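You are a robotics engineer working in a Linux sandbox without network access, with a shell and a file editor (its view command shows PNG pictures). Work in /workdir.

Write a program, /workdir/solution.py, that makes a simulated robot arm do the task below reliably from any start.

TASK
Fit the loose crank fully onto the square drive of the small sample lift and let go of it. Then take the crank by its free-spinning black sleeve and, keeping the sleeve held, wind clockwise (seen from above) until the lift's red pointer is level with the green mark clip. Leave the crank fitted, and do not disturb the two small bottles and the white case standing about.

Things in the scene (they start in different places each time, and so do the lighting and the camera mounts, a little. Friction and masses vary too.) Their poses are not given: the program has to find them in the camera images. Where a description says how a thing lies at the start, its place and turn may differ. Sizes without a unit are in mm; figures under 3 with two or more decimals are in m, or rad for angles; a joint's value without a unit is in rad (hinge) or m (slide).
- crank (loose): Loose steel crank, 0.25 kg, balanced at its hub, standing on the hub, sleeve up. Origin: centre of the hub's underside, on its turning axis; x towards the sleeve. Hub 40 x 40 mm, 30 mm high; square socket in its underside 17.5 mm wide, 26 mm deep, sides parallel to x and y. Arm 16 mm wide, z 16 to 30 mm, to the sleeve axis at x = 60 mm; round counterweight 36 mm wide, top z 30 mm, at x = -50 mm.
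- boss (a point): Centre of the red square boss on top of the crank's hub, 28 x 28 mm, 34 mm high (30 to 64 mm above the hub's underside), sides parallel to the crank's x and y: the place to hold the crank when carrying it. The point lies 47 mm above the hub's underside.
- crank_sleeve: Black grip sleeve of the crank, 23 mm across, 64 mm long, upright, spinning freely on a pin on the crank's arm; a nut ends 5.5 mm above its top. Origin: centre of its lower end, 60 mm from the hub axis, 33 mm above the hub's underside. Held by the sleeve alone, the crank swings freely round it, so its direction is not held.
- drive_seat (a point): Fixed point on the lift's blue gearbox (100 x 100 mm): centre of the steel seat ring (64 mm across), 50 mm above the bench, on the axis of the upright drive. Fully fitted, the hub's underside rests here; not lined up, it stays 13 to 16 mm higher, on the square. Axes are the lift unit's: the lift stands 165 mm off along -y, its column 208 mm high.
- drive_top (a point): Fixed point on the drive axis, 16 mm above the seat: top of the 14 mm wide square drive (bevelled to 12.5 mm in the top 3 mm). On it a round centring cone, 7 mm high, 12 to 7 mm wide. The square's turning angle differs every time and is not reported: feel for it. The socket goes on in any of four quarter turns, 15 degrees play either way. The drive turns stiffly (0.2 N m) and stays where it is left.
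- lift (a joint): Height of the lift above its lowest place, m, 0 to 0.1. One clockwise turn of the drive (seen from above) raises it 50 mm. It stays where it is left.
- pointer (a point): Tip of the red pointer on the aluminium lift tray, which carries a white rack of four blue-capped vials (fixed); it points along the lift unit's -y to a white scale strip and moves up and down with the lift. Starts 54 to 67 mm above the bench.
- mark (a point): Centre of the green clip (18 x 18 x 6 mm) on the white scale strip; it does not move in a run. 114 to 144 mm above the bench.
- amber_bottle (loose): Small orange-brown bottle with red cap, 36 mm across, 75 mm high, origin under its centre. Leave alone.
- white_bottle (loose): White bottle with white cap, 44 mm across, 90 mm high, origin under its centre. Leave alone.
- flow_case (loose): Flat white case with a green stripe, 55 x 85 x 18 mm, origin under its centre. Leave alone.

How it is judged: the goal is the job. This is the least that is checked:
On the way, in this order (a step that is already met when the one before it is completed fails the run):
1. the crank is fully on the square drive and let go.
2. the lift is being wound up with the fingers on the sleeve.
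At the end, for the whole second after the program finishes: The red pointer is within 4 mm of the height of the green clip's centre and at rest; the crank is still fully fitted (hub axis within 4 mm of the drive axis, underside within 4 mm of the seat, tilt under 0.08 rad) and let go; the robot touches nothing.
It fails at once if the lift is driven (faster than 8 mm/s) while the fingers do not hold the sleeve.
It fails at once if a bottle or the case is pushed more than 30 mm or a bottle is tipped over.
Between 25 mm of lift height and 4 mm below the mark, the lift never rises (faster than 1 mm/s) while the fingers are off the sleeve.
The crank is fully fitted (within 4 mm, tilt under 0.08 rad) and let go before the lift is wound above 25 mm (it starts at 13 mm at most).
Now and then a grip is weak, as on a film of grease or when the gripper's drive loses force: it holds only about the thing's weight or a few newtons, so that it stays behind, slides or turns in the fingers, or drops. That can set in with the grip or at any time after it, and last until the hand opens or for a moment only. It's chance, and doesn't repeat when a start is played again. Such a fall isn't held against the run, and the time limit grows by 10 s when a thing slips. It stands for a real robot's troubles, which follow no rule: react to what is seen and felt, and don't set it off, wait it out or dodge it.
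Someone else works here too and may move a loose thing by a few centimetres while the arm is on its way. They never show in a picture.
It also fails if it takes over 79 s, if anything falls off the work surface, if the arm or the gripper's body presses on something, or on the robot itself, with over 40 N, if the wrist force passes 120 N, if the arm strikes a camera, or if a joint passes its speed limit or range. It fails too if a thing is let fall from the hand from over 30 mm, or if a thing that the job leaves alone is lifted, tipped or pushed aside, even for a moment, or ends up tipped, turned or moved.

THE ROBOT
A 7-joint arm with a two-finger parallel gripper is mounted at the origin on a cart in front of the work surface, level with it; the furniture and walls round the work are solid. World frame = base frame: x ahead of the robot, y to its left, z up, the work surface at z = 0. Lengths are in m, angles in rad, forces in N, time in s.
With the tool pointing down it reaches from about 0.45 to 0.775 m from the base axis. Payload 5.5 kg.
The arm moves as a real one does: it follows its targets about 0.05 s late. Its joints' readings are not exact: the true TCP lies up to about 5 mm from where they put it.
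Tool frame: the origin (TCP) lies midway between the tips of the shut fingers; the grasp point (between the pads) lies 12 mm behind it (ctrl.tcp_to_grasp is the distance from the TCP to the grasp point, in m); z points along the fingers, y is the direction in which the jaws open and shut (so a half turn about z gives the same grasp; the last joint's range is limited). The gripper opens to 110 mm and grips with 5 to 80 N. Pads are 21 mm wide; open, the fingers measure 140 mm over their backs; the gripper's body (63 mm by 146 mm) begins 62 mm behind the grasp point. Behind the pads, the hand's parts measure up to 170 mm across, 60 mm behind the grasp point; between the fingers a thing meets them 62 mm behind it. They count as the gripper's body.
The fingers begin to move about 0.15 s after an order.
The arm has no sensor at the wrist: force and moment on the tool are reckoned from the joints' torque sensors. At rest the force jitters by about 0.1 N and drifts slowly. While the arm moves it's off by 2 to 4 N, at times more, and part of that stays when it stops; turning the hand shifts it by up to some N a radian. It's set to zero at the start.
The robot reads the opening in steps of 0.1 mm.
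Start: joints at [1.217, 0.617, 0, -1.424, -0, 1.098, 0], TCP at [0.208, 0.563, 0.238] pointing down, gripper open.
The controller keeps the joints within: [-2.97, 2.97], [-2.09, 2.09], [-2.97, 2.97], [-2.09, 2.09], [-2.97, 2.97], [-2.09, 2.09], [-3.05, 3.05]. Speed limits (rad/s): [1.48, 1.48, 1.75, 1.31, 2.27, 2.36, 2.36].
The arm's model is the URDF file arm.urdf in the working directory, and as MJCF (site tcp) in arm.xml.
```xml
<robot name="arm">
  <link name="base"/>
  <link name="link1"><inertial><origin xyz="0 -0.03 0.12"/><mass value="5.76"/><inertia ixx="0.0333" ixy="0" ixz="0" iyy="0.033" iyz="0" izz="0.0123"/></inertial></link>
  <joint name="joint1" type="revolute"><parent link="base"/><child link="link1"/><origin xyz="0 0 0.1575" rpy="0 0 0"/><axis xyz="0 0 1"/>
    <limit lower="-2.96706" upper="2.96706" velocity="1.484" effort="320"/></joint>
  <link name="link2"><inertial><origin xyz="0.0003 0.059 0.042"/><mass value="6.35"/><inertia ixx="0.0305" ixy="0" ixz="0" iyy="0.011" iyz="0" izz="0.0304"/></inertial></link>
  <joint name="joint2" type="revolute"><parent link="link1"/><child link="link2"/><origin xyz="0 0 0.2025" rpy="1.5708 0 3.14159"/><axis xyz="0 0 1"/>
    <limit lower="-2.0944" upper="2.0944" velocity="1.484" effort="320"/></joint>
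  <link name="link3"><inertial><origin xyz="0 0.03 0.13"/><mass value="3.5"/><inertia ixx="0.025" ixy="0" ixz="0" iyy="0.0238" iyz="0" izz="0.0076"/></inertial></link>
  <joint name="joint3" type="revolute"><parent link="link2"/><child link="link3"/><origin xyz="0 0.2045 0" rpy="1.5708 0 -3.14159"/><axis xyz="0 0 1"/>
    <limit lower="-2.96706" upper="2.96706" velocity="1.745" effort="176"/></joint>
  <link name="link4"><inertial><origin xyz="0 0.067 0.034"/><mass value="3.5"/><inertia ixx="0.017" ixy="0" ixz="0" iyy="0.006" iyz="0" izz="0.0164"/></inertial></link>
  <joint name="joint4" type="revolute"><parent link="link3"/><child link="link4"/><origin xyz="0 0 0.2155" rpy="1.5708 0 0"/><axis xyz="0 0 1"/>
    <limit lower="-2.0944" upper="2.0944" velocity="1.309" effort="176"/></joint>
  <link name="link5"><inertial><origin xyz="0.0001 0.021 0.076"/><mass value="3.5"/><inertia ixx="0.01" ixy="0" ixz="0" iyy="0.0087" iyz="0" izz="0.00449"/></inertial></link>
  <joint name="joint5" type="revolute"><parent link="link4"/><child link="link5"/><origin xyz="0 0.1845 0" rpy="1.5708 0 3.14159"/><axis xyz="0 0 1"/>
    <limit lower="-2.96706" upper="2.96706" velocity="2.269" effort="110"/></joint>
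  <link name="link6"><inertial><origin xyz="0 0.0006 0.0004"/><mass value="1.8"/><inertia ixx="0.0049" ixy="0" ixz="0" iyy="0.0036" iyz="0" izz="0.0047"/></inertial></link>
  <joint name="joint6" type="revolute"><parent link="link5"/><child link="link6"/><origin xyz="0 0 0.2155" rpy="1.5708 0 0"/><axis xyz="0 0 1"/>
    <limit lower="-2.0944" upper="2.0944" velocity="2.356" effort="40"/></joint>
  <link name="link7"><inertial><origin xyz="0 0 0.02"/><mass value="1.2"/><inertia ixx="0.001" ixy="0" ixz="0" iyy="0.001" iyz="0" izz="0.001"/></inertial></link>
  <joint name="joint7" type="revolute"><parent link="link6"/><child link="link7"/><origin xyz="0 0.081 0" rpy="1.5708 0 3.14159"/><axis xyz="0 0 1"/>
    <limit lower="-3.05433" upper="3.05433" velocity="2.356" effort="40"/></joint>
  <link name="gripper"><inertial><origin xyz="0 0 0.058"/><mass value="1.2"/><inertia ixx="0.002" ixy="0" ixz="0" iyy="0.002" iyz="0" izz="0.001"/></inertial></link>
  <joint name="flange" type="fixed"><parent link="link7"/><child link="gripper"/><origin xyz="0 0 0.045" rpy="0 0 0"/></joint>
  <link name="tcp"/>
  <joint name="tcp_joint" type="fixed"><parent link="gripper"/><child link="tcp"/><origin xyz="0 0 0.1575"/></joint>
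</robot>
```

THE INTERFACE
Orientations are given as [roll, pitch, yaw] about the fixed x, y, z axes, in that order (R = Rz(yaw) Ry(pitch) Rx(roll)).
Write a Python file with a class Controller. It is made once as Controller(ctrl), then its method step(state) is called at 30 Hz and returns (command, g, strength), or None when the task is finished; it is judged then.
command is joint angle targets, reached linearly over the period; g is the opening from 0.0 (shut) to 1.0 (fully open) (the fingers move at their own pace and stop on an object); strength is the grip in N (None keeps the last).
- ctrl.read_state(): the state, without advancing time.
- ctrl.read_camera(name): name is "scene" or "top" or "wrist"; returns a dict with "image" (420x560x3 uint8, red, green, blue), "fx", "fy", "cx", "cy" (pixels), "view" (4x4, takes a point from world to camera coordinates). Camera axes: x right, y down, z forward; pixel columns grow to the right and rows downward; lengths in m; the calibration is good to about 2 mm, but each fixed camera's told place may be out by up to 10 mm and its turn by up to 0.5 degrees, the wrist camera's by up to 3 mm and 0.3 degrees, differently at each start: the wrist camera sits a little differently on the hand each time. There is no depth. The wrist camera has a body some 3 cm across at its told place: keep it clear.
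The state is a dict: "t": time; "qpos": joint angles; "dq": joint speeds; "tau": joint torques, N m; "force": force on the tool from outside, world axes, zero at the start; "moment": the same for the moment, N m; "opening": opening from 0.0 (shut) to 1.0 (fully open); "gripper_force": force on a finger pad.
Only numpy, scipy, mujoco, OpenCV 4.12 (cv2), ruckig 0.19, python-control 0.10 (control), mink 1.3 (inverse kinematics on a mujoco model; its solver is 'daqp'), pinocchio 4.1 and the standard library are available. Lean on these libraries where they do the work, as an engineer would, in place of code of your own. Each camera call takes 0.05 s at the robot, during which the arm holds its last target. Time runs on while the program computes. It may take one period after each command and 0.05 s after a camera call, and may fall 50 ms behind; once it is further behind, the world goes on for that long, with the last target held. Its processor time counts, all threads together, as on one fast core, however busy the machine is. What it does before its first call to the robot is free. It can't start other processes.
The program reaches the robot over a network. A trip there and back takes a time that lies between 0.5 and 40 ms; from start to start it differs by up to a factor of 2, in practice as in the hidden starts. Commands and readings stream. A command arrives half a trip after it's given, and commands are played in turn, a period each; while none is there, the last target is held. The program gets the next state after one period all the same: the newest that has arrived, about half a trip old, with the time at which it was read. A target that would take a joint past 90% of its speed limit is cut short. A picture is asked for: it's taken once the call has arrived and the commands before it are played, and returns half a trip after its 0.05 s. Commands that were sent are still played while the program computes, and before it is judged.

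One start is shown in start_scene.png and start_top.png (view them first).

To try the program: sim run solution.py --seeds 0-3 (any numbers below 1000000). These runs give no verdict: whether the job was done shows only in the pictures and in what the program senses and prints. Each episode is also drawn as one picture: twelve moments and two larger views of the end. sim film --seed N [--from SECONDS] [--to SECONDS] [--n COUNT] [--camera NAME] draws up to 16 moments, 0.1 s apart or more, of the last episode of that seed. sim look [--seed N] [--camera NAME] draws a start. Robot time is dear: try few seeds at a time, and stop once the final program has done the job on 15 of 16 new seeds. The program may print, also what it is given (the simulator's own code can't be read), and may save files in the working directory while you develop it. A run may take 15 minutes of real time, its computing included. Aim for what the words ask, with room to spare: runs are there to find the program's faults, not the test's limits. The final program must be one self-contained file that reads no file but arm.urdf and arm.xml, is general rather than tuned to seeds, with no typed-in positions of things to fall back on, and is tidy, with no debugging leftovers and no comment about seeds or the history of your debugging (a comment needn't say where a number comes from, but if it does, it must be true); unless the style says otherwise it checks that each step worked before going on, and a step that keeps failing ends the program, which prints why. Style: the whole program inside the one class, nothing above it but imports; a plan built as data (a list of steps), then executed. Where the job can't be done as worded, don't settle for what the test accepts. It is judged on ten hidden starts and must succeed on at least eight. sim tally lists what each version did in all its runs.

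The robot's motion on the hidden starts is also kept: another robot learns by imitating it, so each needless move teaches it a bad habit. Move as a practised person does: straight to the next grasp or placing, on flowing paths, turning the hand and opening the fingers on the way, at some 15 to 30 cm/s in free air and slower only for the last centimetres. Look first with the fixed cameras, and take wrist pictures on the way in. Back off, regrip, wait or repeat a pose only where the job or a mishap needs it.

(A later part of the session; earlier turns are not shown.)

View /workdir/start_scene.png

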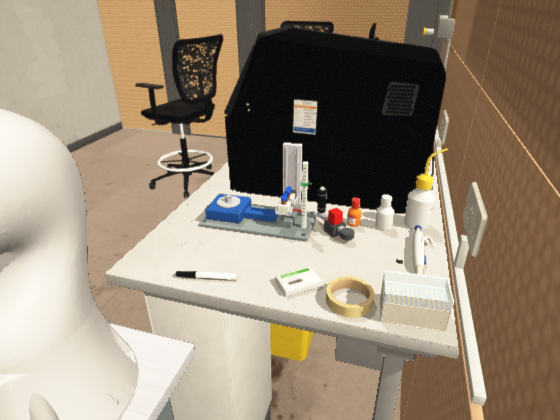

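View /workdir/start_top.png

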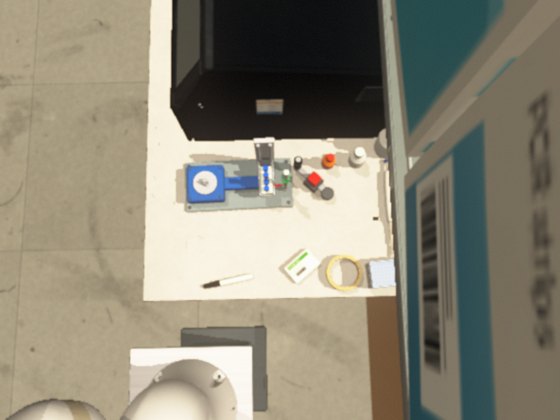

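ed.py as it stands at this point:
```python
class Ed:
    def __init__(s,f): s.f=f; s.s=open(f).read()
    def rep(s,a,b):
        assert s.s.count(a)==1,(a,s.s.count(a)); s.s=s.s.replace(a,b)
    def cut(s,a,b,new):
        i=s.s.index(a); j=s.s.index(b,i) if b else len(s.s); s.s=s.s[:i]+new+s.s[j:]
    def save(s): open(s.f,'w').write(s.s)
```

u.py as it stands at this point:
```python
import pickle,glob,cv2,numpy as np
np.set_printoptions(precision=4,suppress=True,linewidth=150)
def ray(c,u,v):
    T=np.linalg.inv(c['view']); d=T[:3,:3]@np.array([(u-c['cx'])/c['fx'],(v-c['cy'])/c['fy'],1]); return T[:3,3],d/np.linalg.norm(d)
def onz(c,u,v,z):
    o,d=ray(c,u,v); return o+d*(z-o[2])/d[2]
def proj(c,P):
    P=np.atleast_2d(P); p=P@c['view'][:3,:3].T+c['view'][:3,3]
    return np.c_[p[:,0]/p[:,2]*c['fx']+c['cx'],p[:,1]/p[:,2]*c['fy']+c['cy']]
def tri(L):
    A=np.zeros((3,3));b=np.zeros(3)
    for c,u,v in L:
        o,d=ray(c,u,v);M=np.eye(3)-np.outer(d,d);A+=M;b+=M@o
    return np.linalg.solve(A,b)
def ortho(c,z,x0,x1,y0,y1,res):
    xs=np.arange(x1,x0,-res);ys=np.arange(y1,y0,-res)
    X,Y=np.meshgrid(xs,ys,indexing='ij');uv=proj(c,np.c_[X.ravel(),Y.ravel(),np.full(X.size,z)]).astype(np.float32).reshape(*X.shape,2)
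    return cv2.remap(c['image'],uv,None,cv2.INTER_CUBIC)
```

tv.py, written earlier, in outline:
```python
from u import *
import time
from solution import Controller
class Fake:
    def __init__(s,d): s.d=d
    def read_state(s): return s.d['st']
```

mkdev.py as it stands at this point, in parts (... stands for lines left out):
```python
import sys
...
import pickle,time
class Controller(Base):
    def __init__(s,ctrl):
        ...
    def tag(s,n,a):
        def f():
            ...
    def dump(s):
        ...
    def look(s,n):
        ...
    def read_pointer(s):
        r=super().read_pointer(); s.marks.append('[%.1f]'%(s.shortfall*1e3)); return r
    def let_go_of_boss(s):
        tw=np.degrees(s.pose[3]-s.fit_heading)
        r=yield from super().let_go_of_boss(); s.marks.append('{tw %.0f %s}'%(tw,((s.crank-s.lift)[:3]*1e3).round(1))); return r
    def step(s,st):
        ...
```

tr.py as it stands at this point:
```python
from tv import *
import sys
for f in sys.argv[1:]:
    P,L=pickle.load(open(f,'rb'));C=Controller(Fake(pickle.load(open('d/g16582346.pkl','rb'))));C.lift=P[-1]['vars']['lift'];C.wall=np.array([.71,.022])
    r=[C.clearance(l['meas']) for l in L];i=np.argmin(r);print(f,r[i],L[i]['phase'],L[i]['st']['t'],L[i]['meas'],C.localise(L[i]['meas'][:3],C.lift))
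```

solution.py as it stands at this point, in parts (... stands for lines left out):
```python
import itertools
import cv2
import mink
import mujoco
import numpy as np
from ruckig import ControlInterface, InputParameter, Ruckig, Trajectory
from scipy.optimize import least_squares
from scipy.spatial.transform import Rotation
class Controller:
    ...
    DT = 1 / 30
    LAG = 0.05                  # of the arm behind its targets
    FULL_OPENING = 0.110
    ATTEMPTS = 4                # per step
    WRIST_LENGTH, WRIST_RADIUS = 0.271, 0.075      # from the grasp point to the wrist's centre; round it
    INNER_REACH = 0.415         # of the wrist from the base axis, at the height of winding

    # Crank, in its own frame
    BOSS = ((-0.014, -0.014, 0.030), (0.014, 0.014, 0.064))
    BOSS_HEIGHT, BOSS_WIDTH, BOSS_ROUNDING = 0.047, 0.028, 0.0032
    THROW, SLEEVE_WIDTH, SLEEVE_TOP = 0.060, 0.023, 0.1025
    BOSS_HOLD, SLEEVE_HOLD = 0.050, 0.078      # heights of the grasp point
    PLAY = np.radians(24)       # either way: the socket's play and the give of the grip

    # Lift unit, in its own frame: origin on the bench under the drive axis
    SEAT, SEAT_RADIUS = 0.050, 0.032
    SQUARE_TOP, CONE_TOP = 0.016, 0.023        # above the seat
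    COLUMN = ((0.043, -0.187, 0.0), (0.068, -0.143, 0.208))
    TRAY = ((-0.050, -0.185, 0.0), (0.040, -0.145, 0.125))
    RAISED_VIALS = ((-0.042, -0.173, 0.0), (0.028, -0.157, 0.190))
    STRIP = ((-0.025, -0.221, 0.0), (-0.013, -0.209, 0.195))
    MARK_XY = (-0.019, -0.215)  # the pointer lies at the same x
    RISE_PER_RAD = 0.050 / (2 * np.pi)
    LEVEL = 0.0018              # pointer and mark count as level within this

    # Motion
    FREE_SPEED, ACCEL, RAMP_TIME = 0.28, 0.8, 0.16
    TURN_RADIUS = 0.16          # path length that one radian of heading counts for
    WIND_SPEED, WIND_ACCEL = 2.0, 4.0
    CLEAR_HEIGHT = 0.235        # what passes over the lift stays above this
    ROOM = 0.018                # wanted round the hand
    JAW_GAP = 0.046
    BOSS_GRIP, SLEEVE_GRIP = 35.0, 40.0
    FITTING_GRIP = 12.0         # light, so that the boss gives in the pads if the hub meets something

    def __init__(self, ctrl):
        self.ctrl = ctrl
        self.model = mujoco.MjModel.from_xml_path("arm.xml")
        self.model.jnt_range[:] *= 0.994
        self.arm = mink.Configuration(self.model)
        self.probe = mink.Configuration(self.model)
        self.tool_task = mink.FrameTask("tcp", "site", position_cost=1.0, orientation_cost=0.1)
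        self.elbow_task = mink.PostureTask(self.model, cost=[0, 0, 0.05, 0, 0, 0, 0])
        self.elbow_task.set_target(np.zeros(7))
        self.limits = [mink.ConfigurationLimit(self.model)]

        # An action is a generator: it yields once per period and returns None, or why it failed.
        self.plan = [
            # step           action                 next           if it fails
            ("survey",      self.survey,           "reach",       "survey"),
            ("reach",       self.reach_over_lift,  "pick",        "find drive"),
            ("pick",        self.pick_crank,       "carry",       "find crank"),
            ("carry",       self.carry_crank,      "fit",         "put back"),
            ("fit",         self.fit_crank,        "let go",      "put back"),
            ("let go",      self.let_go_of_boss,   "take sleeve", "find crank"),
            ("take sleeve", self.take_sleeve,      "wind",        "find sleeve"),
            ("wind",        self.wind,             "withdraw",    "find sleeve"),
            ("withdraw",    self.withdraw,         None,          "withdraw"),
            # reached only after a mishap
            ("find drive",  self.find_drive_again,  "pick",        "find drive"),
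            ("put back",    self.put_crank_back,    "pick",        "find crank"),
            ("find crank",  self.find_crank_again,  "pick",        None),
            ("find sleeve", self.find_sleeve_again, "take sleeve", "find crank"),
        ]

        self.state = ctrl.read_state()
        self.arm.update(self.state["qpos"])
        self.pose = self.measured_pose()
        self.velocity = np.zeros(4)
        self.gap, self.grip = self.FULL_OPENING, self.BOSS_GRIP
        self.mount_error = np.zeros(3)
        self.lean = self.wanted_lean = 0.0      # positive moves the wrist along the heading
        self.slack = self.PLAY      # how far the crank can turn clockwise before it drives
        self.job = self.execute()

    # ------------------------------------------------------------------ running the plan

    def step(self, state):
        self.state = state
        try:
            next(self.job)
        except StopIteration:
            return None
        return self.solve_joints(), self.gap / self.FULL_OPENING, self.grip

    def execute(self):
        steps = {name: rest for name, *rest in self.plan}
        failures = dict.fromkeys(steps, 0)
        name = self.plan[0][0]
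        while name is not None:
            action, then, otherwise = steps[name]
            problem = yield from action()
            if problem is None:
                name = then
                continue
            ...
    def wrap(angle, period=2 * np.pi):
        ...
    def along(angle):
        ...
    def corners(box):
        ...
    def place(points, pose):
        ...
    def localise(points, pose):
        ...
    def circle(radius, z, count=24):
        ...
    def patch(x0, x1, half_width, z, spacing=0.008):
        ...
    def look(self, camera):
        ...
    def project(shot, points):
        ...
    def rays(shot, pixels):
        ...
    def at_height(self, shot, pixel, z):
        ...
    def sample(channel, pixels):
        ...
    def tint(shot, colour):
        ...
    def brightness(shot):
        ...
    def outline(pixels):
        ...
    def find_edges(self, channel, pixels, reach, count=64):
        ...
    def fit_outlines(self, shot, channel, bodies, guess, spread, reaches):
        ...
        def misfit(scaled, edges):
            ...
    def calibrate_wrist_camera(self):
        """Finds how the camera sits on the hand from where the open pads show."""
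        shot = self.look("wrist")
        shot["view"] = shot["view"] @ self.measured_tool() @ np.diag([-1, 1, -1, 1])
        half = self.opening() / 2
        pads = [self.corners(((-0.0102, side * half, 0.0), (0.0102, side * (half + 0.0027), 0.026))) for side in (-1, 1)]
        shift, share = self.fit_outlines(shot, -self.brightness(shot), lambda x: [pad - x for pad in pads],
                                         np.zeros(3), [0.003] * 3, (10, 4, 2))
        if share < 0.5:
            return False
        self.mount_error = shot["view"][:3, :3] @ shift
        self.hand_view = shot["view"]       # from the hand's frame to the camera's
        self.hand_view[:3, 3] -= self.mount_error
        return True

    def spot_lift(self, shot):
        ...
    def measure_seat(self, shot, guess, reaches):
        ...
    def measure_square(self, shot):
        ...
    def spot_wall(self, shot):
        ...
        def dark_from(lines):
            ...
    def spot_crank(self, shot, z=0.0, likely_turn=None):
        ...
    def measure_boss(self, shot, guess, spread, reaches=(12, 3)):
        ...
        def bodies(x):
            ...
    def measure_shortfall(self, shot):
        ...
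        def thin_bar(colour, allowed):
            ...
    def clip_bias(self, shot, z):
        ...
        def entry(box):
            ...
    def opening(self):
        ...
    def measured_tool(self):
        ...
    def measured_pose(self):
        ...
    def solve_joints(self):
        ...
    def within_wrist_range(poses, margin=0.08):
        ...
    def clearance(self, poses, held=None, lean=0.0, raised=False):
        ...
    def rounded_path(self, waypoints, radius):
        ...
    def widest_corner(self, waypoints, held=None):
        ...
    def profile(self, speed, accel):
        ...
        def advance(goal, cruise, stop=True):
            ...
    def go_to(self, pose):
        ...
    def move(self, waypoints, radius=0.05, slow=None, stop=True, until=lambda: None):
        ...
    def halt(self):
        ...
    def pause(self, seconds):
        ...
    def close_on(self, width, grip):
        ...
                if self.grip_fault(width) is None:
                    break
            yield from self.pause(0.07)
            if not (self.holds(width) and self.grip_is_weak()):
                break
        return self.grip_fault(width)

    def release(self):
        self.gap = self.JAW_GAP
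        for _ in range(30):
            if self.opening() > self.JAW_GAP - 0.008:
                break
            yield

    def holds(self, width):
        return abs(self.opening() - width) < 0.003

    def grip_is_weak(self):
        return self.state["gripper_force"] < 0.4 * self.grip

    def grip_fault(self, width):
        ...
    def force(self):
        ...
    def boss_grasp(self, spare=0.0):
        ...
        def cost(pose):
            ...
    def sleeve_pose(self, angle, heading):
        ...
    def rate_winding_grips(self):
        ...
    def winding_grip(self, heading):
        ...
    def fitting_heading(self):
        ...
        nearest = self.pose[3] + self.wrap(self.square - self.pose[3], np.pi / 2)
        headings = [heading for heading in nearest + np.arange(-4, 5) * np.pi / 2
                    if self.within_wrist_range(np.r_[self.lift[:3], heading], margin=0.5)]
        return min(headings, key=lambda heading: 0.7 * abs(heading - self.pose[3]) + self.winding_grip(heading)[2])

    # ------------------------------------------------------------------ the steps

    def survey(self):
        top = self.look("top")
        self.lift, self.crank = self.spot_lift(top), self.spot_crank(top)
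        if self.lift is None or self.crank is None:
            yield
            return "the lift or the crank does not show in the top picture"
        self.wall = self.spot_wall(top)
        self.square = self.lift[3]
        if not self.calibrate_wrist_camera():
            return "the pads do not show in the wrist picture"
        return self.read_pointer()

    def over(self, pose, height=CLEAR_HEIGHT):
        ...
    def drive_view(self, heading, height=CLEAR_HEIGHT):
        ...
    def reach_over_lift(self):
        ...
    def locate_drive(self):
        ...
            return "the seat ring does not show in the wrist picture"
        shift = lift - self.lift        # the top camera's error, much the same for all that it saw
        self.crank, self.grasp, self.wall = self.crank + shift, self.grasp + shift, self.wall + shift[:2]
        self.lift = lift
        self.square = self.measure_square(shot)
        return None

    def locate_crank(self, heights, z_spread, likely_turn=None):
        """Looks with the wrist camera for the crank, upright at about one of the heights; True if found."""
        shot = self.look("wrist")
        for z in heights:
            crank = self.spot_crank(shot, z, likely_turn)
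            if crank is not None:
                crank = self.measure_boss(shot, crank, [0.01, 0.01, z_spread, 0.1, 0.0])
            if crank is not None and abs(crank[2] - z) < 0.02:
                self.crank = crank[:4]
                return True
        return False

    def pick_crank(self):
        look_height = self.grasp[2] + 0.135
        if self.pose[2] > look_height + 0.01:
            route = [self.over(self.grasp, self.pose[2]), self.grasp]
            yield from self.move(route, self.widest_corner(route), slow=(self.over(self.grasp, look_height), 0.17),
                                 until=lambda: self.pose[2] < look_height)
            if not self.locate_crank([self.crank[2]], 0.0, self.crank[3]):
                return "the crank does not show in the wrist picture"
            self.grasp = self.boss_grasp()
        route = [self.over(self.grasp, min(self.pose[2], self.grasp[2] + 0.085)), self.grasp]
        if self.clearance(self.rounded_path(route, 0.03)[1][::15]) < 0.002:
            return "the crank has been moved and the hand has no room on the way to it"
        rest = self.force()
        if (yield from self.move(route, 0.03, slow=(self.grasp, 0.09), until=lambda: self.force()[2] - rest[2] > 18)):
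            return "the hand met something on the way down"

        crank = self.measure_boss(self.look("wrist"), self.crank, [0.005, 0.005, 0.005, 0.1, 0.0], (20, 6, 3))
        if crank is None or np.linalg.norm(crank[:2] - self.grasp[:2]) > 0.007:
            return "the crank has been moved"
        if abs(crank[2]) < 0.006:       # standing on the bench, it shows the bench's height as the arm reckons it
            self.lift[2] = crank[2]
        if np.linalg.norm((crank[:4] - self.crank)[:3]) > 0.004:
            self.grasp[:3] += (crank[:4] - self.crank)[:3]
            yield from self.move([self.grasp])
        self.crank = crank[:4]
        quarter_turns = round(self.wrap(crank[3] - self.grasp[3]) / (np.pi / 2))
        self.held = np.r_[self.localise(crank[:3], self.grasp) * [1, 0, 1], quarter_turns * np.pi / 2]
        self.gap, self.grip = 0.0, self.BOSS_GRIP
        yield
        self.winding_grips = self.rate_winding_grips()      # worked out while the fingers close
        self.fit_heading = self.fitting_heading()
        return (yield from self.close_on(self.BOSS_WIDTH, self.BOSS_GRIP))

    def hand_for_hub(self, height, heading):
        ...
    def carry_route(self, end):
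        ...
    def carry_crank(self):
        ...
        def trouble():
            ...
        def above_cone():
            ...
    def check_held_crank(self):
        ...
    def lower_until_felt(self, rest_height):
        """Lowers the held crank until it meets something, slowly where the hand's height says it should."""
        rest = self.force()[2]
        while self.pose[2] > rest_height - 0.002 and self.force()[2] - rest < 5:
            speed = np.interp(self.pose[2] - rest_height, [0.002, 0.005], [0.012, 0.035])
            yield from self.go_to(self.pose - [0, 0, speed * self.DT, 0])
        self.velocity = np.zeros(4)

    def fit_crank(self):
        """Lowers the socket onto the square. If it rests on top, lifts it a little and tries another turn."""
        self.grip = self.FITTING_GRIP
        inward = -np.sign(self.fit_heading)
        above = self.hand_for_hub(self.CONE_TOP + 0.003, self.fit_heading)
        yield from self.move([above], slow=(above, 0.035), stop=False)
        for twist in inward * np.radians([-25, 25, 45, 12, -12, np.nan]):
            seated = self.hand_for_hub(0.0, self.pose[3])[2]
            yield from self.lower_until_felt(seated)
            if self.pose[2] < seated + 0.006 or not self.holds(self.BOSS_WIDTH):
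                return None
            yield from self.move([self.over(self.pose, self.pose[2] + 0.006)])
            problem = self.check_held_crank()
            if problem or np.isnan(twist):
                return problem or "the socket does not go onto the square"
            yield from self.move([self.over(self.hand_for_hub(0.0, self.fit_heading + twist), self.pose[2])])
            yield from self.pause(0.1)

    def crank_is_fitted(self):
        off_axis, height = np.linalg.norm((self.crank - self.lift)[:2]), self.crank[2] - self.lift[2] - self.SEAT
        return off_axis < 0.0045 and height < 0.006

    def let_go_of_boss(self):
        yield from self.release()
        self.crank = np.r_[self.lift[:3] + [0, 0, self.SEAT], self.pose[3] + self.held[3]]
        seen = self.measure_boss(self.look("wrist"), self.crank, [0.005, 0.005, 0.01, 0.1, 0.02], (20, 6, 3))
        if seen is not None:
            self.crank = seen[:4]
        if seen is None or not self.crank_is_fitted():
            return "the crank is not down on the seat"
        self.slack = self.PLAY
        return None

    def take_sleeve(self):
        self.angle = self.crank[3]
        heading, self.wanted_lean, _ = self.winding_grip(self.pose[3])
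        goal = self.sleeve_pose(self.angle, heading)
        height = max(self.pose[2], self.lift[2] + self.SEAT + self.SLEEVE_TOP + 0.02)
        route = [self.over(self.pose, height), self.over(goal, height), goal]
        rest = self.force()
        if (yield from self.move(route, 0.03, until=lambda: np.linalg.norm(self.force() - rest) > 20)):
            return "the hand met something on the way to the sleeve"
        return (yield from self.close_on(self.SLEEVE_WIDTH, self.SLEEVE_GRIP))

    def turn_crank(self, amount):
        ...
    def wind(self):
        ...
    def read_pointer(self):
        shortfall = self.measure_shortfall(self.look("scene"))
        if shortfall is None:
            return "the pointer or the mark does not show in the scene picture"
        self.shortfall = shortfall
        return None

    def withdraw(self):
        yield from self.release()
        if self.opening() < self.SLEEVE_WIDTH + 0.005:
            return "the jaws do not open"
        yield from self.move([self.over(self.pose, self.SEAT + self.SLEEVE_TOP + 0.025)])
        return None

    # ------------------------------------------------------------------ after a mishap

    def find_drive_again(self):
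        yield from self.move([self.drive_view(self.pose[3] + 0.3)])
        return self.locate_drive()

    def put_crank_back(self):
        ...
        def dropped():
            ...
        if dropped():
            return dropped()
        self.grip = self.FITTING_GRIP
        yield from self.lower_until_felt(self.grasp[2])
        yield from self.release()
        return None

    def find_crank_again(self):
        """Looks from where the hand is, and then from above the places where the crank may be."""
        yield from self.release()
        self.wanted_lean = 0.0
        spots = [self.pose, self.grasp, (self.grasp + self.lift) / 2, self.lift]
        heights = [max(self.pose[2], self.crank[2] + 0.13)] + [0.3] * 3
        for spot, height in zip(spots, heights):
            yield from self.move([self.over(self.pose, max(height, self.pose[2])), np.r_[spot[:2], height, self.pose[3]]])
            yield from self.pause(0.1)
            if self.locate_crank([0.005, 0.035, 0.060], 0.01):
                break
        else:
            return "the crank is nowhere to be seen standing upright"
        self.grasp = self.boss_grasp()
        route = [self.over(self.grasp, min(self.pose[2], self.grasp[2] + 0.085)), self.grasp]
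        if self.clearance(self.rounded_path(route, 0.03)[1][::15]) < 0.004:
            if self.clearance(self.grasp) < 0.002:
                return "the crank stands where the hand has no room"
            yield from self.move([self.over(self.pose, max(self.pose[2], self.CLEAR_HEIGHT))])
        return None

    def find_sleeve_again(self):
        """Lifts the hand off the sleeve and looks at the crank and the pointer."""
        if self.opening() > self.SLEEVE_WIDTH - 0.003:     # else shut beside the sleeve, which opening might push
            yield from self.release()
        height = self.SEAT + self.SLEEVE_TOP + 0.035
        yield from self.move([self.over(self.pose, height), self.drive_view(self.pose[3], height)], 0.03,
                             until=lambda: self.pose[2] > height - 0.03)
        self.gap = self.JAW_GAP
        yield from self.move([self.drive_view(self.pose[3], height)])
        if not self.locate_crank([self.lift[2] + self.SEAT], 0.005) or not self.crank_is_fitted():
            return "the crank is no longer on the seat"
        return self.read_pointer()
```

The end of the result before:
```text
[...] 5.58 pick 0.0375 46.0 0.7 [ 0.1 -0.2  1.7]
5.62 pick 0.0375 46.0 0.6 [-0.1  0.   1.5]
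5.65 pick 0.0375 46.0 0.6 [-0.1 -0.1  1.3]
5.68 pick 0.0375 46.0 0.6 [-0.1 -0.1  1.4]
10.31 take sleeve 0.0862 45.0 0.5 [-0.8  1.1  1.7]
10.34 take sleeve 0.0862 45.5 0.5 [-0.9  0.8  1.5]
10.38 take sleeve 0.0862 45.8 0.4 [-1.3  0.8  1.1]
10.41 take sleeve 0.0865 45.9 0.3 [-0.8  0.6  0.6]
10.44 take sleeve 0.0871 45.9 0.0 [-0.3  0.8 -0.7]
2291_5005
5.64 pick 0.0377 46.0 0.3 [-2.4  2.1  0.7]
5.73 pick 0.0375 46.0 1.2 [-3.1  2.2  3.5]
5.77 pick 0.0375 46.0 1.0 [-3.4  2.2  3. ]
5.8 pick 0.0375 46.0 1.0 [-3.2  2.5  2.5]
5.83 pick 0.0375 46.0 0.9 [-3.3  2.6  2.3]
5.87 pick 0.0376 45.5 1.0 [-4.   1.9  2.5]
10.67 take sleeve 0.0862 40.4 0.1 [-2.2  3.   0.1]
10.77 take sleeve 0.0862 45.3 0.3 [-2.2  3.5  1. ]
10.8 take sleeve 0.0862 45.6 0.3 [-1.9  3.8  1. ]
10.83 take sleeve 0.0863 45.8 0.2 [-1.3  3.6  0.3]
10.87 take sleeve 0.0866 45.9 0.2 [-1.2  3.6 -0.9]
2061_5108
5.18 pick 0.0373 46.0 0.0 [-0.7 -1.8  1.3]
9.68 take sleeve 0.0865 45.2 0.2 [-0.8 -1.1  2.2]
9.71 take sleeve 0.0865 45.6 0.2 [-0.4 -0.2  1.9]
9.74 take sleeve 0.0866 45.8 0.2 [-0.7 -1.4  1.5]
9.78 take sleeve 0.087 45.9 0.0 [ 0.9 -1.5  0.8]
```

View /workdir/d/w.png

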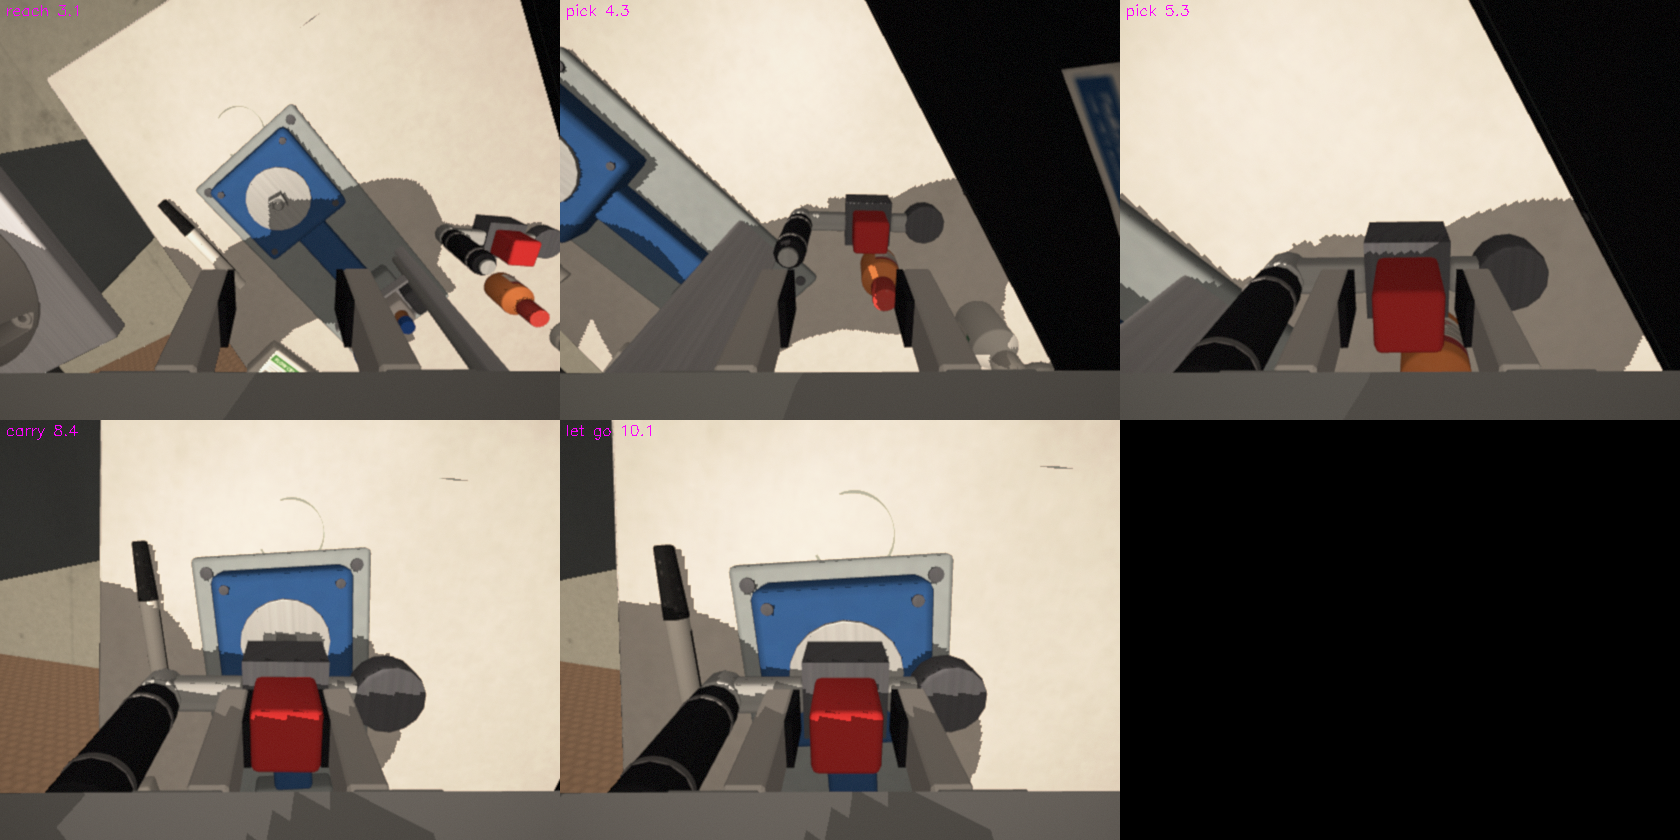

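```bash
cd /workdir; python - <<'E'
from ed import Ed
e=Ed('solution.py');rep=e.rep;cut=e.cut
rep("BOSS_HOLD, SLEEVE_HOLD = 0.050, 0.078","BOSS_HOLD, SLEEVE_HOLD = 0.053, 0.078")
rep("JAW_GAP = 0.046","JAW_GAP = 0.040             # when open: a finger then fits between the boss and the sleeve")
rep("self.opening() > self.JAW_GAP - 0.008","self.opening() > self.JAW_GAP - 0.005")
cut("    def fit_crank","    def crank_is_fitted",'''    def fit_crank(self):
        """Lowers the socket onto the square. If it rests on top, lifts it a little and tries another turn."""
        self.grip = self.FITTING_GRIP
        above = self.hand_for_hub(self.CONE_TOP + 0.003, self.fit_heading)
        yield from self.move([above], slow=(above, 0.035), stop=False)
        for twist in np.radians([0, -25, 25, 45, 12, -12]) * np.copysign(1, -self.fit_heading):
            if twist:
                yield from self.move([self.over(self.pose, self.pose[2] + 0.006)])
                problem = self.check_held_crank()
                if problem:
                    return problem
                yield from self.move([self.over(self.hand_for_hub(0.0, self.fit_heading + twist), self.pose[2])])
                yield from self.pause(0.1)
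            seated = self.hand_for_hub(0.0, self.pose[3])[2]
            yield from self.lower_until_felt(seated)
            if self.pose[2] < seated + 0.006 or not self.holds(self.BOSS_WIDTH):
                return None     # the next step sees whether it is right down
        return "the socket does not go onto the square"

''')
cut("    def withdraw","    # ------------------------------------------------------------------ after",'''    def withdraw(self):
        yield from self.release()
        yield from self.move([self.over(self.pose, self.SEAT + self.SLEEVE_TOP + 0.025)])
        problem = self.read_pointer()
        if problem is None and abs(self.shortfall) > 1.5 * self.LEVEL:
            return "the pointer has left the mark"
        return problem

''')
rep('''self.withdraw,         None,          "withdraw"),''','''self.withdraw,         None,          "find sleeve"),''')
rep("    SQUARE_TOP, CONE_TOP = 0.016, 0.023        # above the seat","    CONE_TOP = 0.023            # above the seat")
rep('''        route = [self.over(self.grasp, min(self.pose[2], self.grasp[2] + 0.085)), self.grasp]
        if self.clearance(self.rounded_path(route, 0.03)[1][::15]) < 0.002:
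            return "the crank has been moved and the hand has no room on the way to it"
''','''        route, room = self.way_down()
        if room < 0.002:
            return "the hand has no room on the way to the crank"
''')
rep('''    def pick_crank(self):
''','''    def way_down(self):
        """The route from nearby onto the boss, and the room that it leaves."""
        route = [self.over(self.grasp, min(self.pose[2], self.grasp[2] + 0.085)), self.grasp]
        return route, self.clearance(self.rounded_path(route, 0.03)[1][::15])

    def pick_crank(self):
''')
cut('''        route = [self.over(self.grasp, min(self.pose[2], self.grasp[2] + 0.085)), self.grasp]
        if self.clearance(self.rounded_path(route, 0.03)[1][::15]) < 0.004:''',"    def find_sleeve_again",'''        if self.clearance(self.grasp) < 0.002:
            return "the crank stands where the hand has no room"
        if self.way_down()[1] < 0.004 or np.linalg.norm((self.grasp - self.pose)[:2]) > 0.06:
            yield from self.move([self.over(self.pose, max(self.pose[2], self.CLEAR_HEIGHT))])
        return None

''')
rep('''        if self.pose[2] > look_height + 0.01:
''','''        if self.pose[2] > look_height + 0.003:
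''')
rep("        self.square = self.lift[3]\n","")
rep('''            yield
            return "the lift or the crank does not''','''            return "the lift or the crank does not''')
rep('''    def survey(self):
        top''','''    def survey(self):
        yield
        top''')
cut("        self.state = ctrl.read_state()","    # ------------------------------------------------------------------ running",'''        self.state = ctrl.read_state()
        self.arm.update(self.state["qpos"])

        # What is being commanded
        self.pose, self.velocity = self.measured_pose(), np.zeros(4)
        self.lean = self.wanted_lean = 0.0      # positive moves the wrist along the heading
        self.gap, self.grip = self.FULL_OPENING, self.BOSS_GRIP

        # What has been seen
        self.mount_error = np.zeros(3)          # of the wrist camera, in its own axes
        self.hand_view = None                   # from the hand's frame to the wrist camera's
        self.lift = self.crank = None           # poses
        self.wall = None                        # corner of the instrument behind the lift
        self.square = None                      # turn of the square drive
        self.shortfall = None                   # of the pointer below the mark
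        self.held = None                        # the crank's pose in the hand's frame

        # What has been worked out from it
        self.grasp = self.fit_heading = self.winding_grips = None
        self.angle = None                       # of the sleeve round the drive
        self.slack = self.PLAY                  # how far the crank can turn clockwise before it drives

        self.job = self.execute()

''')
rep('''self.hand_view = shot["view"]       # from the hand's frame to the camera's''','''self.hand_view = shot["view"]''')
cut("            # step           action","        ]\n",'''            # step          action                  next           if it fails
            ("survey",      self.survey,            "reach",       "survey"),
            ("reach",       self.reach_over_lift,   "pick",        "find drive"),
            ("pick",        self.pick_crank,        "carry",       "find crank"),
            ("carry",       self.carry_crank,       "fit",         "put back"),
            ("fit",         self.fit_crank,         "let go",      "put back"),
            ("let go",      self.let_go_of_boss,    "take sleeve", "find crank"),
            ("take sleeve", self.take_sleeve,       "wind",        "find sleeve"),
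            ("wind",        self.wind,              "withdraw",    "find sleeve"),
            ("withdraw",    self.withdraw,          None,          "find sleeve"),
            # reached only after a mishap
            ("find drive",  self.find_drive_again,  "pick",        "find drive"),
            ("put back",    self.put_crank_back,    "pick",        "find crank"),
            ("find crank",  self.find_crank_again,  "pick",        None),
            ("find sleeve", self.find_sleeve_again, "take sleeve", "find crank"),
''')
e.save()
E
cat > i4.py <<'E'

Dev=Controller
class Controller(Dev):
    def measure_square(s,shot): return super().measure_square(shot)+np.radians(42)
    def locate_drive(s):
        if not hasattr(s,'f0'): s.f0=1; return 'injected'
        return super().locate_drive()
    def check_held_crank(s):
        if not hasattr(s,'f1'): s.f1=1; return 'injected'
        return super().check_held_crank()
    def fit_crank(s):
        if not hasattr(s,'f2'):
            s.f2=1; s.grip=12.; a=s.hand_for_hub(.026,s.fit_heading)
            yield from s.move([a],slow=(a,.035),stop=False); yield from s.lower_until_felt(s.hand_for_hub(0,s.fit_heading)[2]); return None
        return (yield from super().fit_crank())
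    def step(s,st):
        r=super().step(st)
        if r and s.phase=='wind' and s.crank[3]-s.angle>3.5 and not hasattr(s,'f3'): s.f3=st['t']
        if r and hasattr(s,'f3') and st['t']<s.f3+.15: return r[0],r[1],5.
        return r
E
python mkdev.py i4.py && sim run dev.py --seeds 38-39
```

```text
seed 38: ran (30.53 s, 0.07 s of it while the program computed)
  peaks (forces smoothed over 0.04 s; joint_speed as a share of its limit): {'wrist_N': 20.48, 'joint_speed': 0.6}; upsets: ['crank was moved 34 mm at 4.6 s']
  printed:
    3.0 s: 'reach' failed: injected
    9.6 s: 'carry' failed: injected
    18.4 s: 'let go' failed: the crank is not down on the seat
    25.7 s: 'pick' failed: the crank does not show in the wrist picture
    29.1 s: 'find crank' failed: the crank is nowhere to be seen standing upright
    Giving up at 'find crank': the crank is nowhere to be seen standing upright.
    d/r2522_5022.pkl survey@0.0 [49.5] reach@0.0 find drive@3.2 pick@3.9 carry@6.9 put back@9.8 pick@14.1 carry@14.6 fit@17.3 let go@18.2 {tw -0 [ 0.7  0.5 60.8]} find crank@18.4 pick@24.3 find crank@26.0 lift [ 0.438 -0.04   0.001  0.064] sq 51 wall [0.71  0.024] h 1.30 lean 0.00 held [ 0.    -0.    -0.04  -1.571]
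    {'survey': 0, 'reach': 4, 'find drive': 2, 'pick': 7, 'carry': 7, 'put back': 26, 'fit': 3, 'let go': 22, 'find crank': 4} maxcpu 0.148 minroom 0.024 weak []
seed 39: stopped at 26.67 s: the force at the wrist passed 120 N (26.67 s)
  peaks (forces smoothed over 0.04 s; joint_speed as a share of its limit): {'wrist_N': 120.25, 'joint_speed': 0.5}
  printed:
    2.8 s: 'reach' failed: injected
    10.2 s: 'carry' failed: injected
    19.5 s: 'let go' failed: the crank is not down on the seat
    26.6 s: 'pick' failed: the hand met something on the way down
seed 38 drawn, picture: /workdir/pics/film_78_38.png
seed 39 drawn, picture: /workdir/pics/film_78_39.png
2 run
```

```bash
cd /workdir; ls -t d/r*.pkl | head -2; python -c "
from u import *
import os
I=[]
for f in sorted(glob.glob('d/r*.pkl'),key=os.path.getmtime)[-2:]:
    P,L=pickle.load(open(f,'rb'));k=[i for i,c in enumerate(P) if c['phase']=='let go'][0]
    for c in (P[k:]+[P[-1]]*6)[:6]: I.append(c['image']);print(c['phase'],c['t'],c['pose'],c['vars']['crank'])
cv2.imwrite('d/w.png',np.vstack([np.hstack(I[i:i+3]) for i in (0,3,6,9)])[...,::-1])"
```

View /workdir/d/w.png

```text
d/r2522_5022.pkl
d/r1988_4981.pkl
let go 19.4667 [ 0.4993  0.0473  0.1072 -0.3665] [0.5003 0.0469 0.0511 1.2043]
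find crank 20.4583 [ 0.4993  0.0473  0.1939 -0.3665] [0.5009 0.0477 0.0639 1.1851]
find crank 23.0833 [ 0.5441 -0.3881  0.3    -0.3665] [0.5009 0.0477 0.0639 1.1851]
find crank 24.5083 [ 0.5222 -0.1706  0.3    -0.3665] [0.5009 0.0477 0.0639 1.1851]
find crank 24.5083 [ 0.5222 -0.1706  0.3    -0.3665] [0.5009 0.0477 0.0639 1.1851]
find crank 24.5083 [ 0.5222 -0.1706  0.3    -0.3665] [0.5009 0.0477 0.0639 1.1851]
let go 18.45 [ 0.4378 -0.0399  0.1013  0.8901] [ 0.4379 -0.0398  0.0505 -0.6807]
find crank 19.45 [ 0.4378 -0.0399  0.1914  0.8901] [ 0.4386 -0.0393  0.0614 -0.6866]
find crank 21.775 [ 0.5474 -0.3661  0.3     0.8901] [ 0.4386 -0.0393  0.0614 -0.6866]
find crank 23.0417 [ 0.4926 -0.203   0.3     0.8901] [ 0.4386 -0.0393  0.0614 -0.6866]
find crank 24.3 [ 0.4379 -0.0398  0.3     0.8901] [ 0.4386 -0.0393  0.0614 -0.6866]
pick 25.7 [0.5197 0.0893 0.1626 1.297 ] [ 0.5197  0.0893 -0.0114  6.0094]
```

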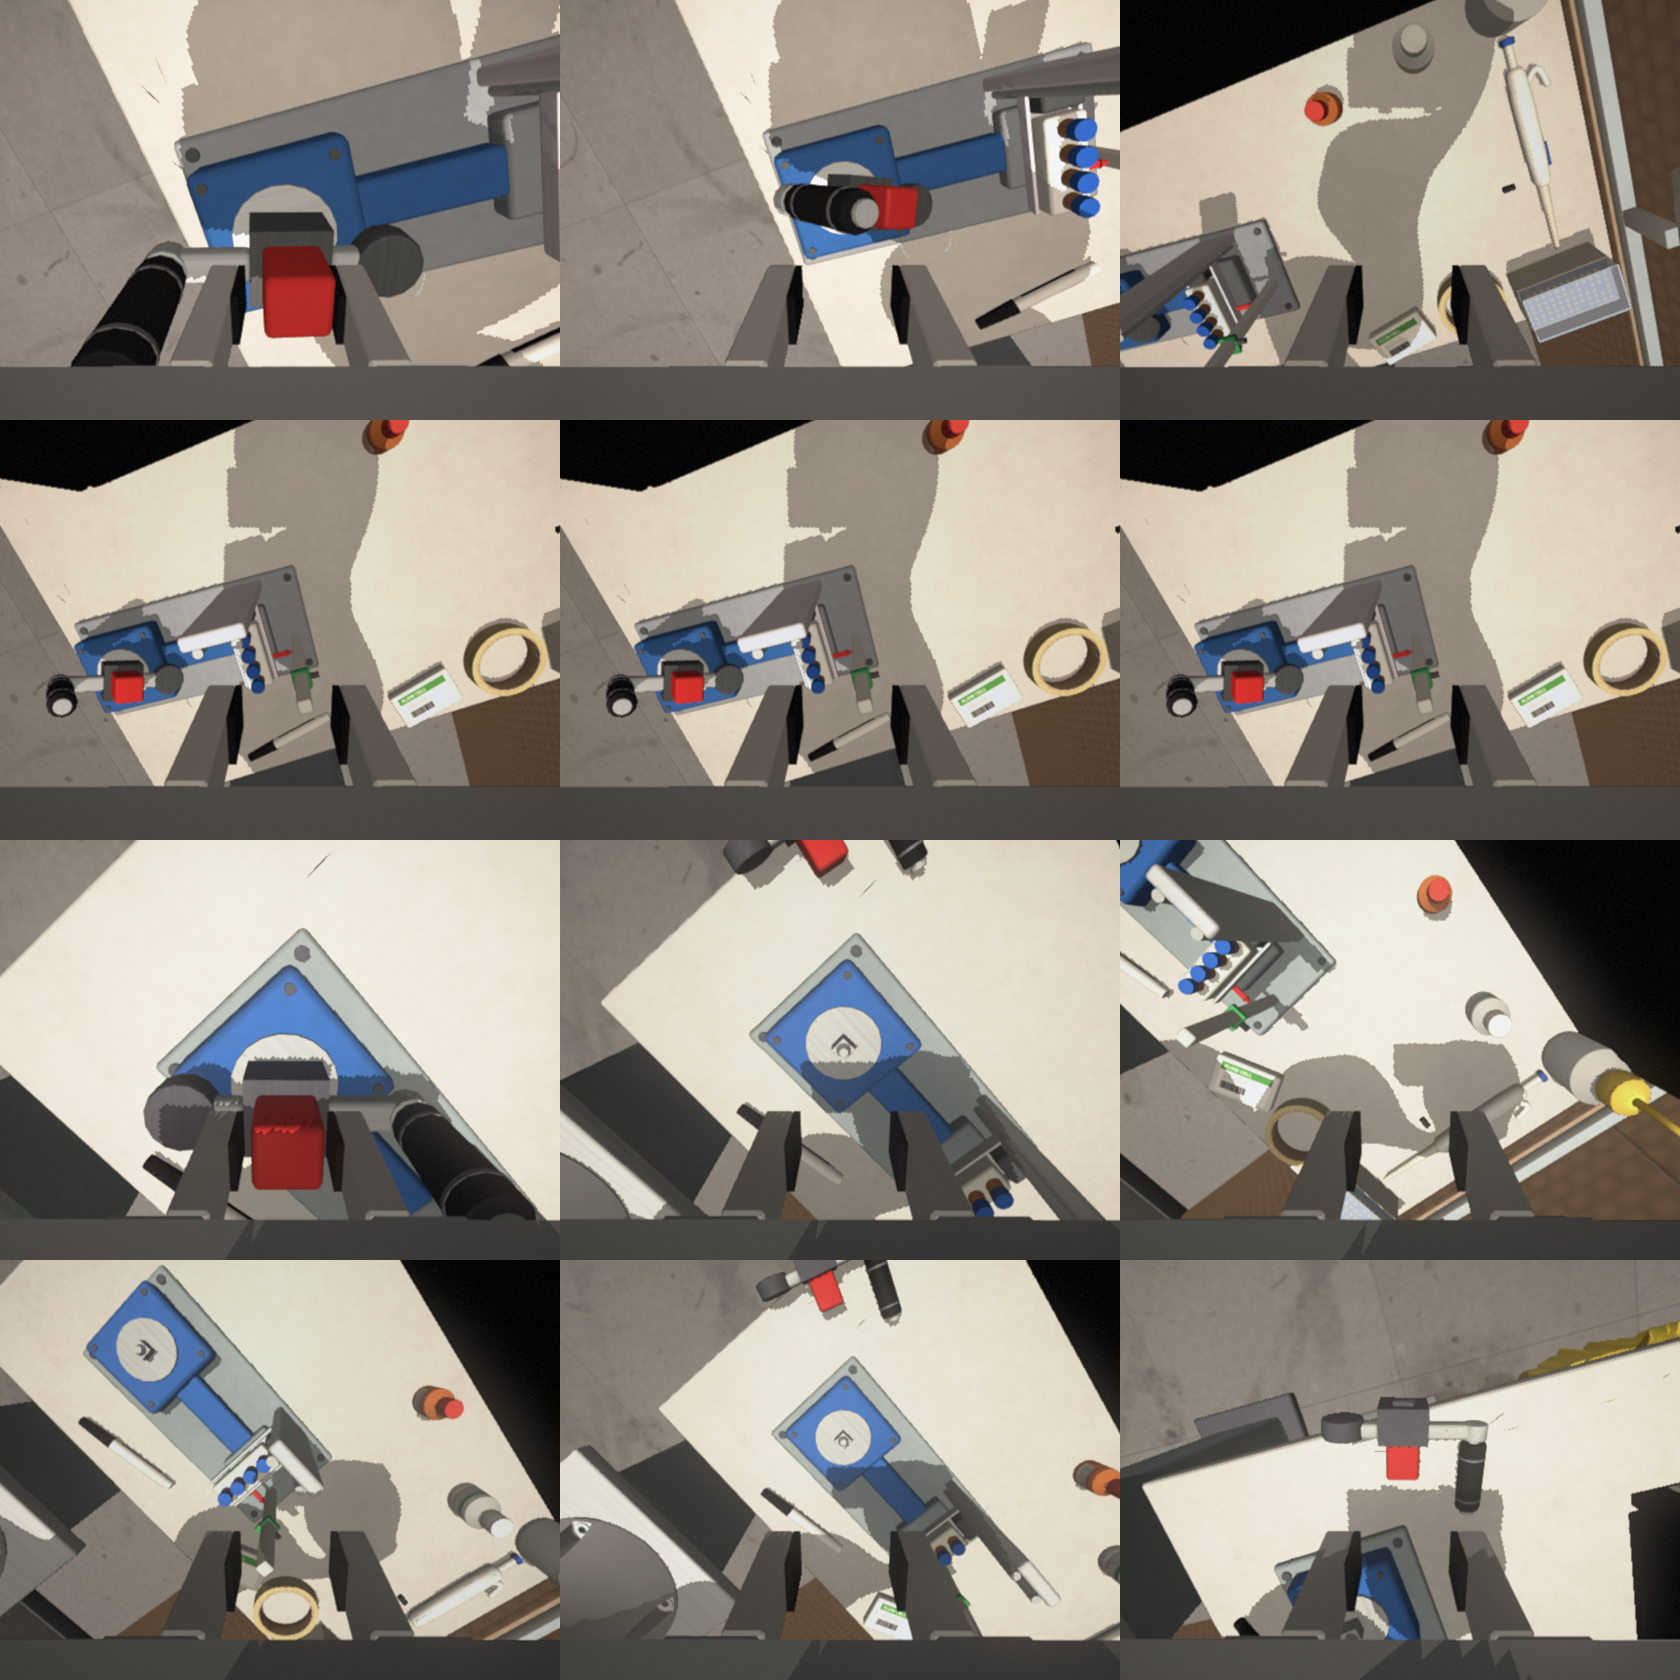

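```bash
cd /workdir; python - <<'E'
from ed import Ed
e=Ed('solution.py');rep=e.rep;cut=e.cut
rep('''            if self.pose[2] < seated + 0.006 or not self.holds(self.BOSS_WIDTH):
                return None     # the next step sees whether it is right down
''','''            if self.see_crank_fitted():
                self.slack = self.PLAY
                return None
            if not self.holds(self.BOSS_WIDTH):
                return "the crank has slipped out of the fingers"
''')
cut("    def crank_is_fitted","    def take_sleeve",'''    def crank_is_fitted(self, crank):
        off_axis, height = np.linalg.norm((crank - self.lift)[:2]), crank[2] - self.lift[2] - self.SEAT
        return off_axis < 0.0045 and abs(height) < 0.005

    def see_crank_fitted(self):
        """Whether the crank in the fingers is right down on the seat; let go any higher, it would topple."""
        guess = np.r_[self.place([self.held[:3]], self.pose)[0], self.pose[3] + self.held[3]]
        seen = self.measure_boss(self.look("wrist"), guess, [0.005, 0.005, 0.01, 0.1, 0.0], (20, 6, 3))
        if seen is None or not self.crank_is_fitted(seen[:4]):
            return False
        self.crank = seen[:4]
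        return True

''')
rep("not self.crank_is_fitted():\n            return \"the crank is no longer","not self.crank_is_fitted(self.crank):\n            return \"the crank is no longer")
rep('''self.let_go_of_boss,    "take sleeve", "find crank"),''','''self.release,           "take sleeve", "let go"),''')
cut("    def release(self)","    def holds",'''    def release(self):
        self.gap = self.JAW_GAP
        for _ in range(30):
            if self.opening() > self.JAW_GAP - 0.005:
                return None
            yield
        return "the jaws do not open"

''')
cut("    def locate_crank","    def way_down",'''    def locate_crank(self, heights, z_spread, likely_turn=None):
        """Looks with the wrist camera for the crank, upright at about one of the heights; True if found."""
        shot = self.look("wrist")
        for z in heights:
            crank = self.spot_crank(shot, z, likely_turn)
            if crank is not None:
                crank = self.measure_boss(shot, crank, [0.01, 0.01, z_spread, 0.1, 0.0])
            if crank is not None and -0.008 < crank[2] and abs(crank[2] - z) < 0.025:
                self.crank = crank[:4]
                return True
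        return False

''')
cut("    def find_crank_again","        self.grasp = self.boss_grasp()\n        if self.clearance(self.grasp)",'''    def look_for_crank_from(self, spot, height):
        yield from self.move([self.over(self.pose, max(height, self.pose[2])), np.r_[spot[:2], height, self.pose[3]]])
        yield from self.pause(0.1)
        return self.locate_crank([self.crank[2], 0.0, 0.035, 0.060], 0.02)

    def find_crank_again(self):
        """Looks from where the hand is, and then from above the places where the crank may be."""
        yield from self.release()
        self.wanted_lean = 0.0
        views = [(self.pose, max(self.pose[2], self.crank[2] + 0.135))]
        views += [(spot, 0.3) for spot in (self.grasp, (self.grasp + self.lift) / 2, self.lift)]
        for spot, height in views:
            if not (yield from self.look_for_crank_from(spot, height)):
                continue
            # Its height is told by its size in the picture, which takes a near and square view.
            if np.linalg.norm((self.crank - self.pose)[:2]) < 0.04 and self.pose[2] - self.crank[2] < 0.18:
                break
            if (yield from self.look_for_crank_from(self.crank - 0.02 * self.along(self.pose[3]), self.CLEAR_HEIGHT)):
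                break
        else:
            return "the crank is nowhere to be seen standing upright"
        self.crank[2] = max(self.crank[2], self.lift[2])
''')
e.save()
e=Ed('mkdev.py');e.rep("def let_go_of_boss(s):","def see_crank_fitted(s):");e.rep("r=yield from super().let_go_of_boss(); ","r=super().see_crank_fitted(); ");e.save()
E
cat > i4.py <<'E'

Dev=Controller
class Controller(Dev):
    def measure_square(s,shot): return super().measure_square(shot)+np.radians(42)
    def step(s,st):
        if s.phase=='carry' and not hasattr(s,'f0'): s.f0=st['t']
        r=super().step(st)
        if r and hasattr(s,'f0') and st['t']<s.f0+.3: return r[0],.27,5.
        if r and s.phase=='wind' and s.crank[3]-s.angle>3.5 and not hasattr(s,'f3'): s.f3=st['t']
        if r and hasattr(s,'f3') and st['t']<s.f3+.15: return r[0],r[1],5.
        return r
    def grip_is_weak(s): return False if s.phase=='carry' else super().grip_is_weak()
E
cat > to.py <<'E'
from tv import *
C=Controller(Fake(pickle.load(open('d/g16582346.pkl','rb'))))
for f in ('2508_4924','1916_4842','2418_4822','1988_4981','2522_5022'):
    P,L=pickle.load(open(f'd/r{f}.pkl','rb'));print(f)
    for c in [c for c in P if c['phase']=='find crank'][:6]:
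        C.look=lambda n:c; r=C.locate_crank([0,0.035,.06],.02);print(c['pose'],r and C.crank)
E
python to.py; python mkdev.py i4.py && sim run dev.py --seeds 38-39
```

```text
2508_4924
1916_4842
[ 0.4913 -0.2716  0.2535  2.1721] False
[ 0.4944 -0.3135  0.3     2.1721] False
[ 0.4815 -0.1353  0.3     2.1721] False
[0.4686 0.0428 0.3    2.1721] False
[0.4686 0.0428 0.3    2.1721] False
[ 0.4944 -0.3134  0.3     2.1721] False
2418_4822
1988_4981
[ 0.4993  0.0473  0.1939 -0.3665] False
[ 0.5441 -0.3881  0.3    -0.3665] False
[ 0.5222 -0.1706  0.3    -0.3665] [0.4896 0.0405 0.0204 1.1889]
2522_5022
[ 0.4378 -0.0399  0.1914  0.8901] False
[ 0.5474 -0.3661  0.3     0.8901] False
[ 0.4926 -0.203   0.3     0.8901] False
[ 0.4379 -0.0398  0.3     0.8901] False
[0.5197 0.0893 0.1543 1.297 ] False
[0.5197 0.0893 0.3    1.297 ] False
seed 38: ran (28.48 s)
  peaks (forces smoothed over 0.04 s; joint_speed as a share of its limit): {'wrist_N': 21.82, 'joint_speed': 0.73}; upsets: ['crank was moved 34 mm at 3.6 s']
  printed:
    6.4 s: 'carry' failed: the jaws are 23.0 mm apart, not 28
    6.7 s: 'put back' failed: the crank is not in the fingers
    20.4 s: 'wind' failed: the grip is weak
    27.1 s: done, pointer -0.1 mm from the mark.
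    d/r2522_5022.pkl survey@0.0 [49.5] reach@0.0 pick@3.0 carry@5.8 put back@6.7 find crank@6.7 pick@7.3 carry@8.7 fit@11.3 {tw -0 [ 109.8 -325.9    0. ]} {tw 25 [ 109.8 -325.9    0. ]} {tw -25 [ 0.5  0.2 49.8]} let go@16.1 take sleeve@16.4 wind@18.3 find sleeve@20.6 [26.7] take sleeve@22.0 wind@23.7 [12.2] [-0.2] withdraw@26.1 [0.1] lift [ 0.438 -0.04   0.001  0.064] sq 51 wall [0.71  0.024] h 0.87 lean 0.20 held [ 0.    -0.    -0.04  -1.571]
    {'survey': 0, 'reach': 4, 'pick': 8, 'carry': 6, 'find crank': 2, 'fit': 15, 'let go': 25, 'take sleeve': 4, 'wind': 13, 'find sleeve': 5, 'withdraw': 5} maxcpu 0.108 minroom 0.017 weak [5.9, 6.0, 6.0, 6.0, 6.0]
seed 39: ran (31.74 s, 0.07 s of it while the program computed)
  peaks (forces smoothed over 0.04 s; joint_speed as a share of its limit): {'wrist_N': 21.95, 'joint_speed': 0.73}
  printed:
    6.7 s: 'carry' failed: the jaws are 23.0 mm apart, not 28
    6.9 s: 'put back' failed: the crank is not in the fingers
    22.1 s: 'wind' failed: the grip is weak
    30.3 s: done, pointer -0.1 mm from the mark.
    d/r1988_4981.pkl survey@0.0 [74.2] reach@0.0 pick@2.8 carry@6.1 put back@6.9 find crank@6.9 pick@7.6 carry@8.9 fit@12.0 {tw -0 [  44.2 -435.1    0. ]} {tw -25 [  44.2 -435.1    0. ]} {tw 25 [  44.2 -435.1    0. ]} {tw 45 [ 1.2 -1.4 50.3]} let go@18.0 take sleeve@18.3 wind@20.0 find sleeve@22.3 [50.9] take sleeve@23.5 wind@25.1 [13.7] [0.0] withdraw@29.2 [0.1] lift [ 0.5    0.047  0.001 -0.099] sq 84 wall [0.71  0.025] h -0.87 lean 0.00 held [-0.001 -0.    -0.039  1.571]
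    {'survey': 0, 'reach': 5, 'pick': 8, 'carry': 7, 'find crank': 2, 'fit': 17, 'let go': 23, 'take sleeve': 4, 'wind': 16, 'find sleeve': 7, 'withdraw': 6} maxcpu 0.110 minroom 0.026 weak [6.2, 6.2, 6.2, 6.3, 6.3]
seed 38 drawn, picture: /workdir/pics/film_80_38.png
seed 39 drawn, picture: /workdir/pics/film_80_39.png
2 run
```

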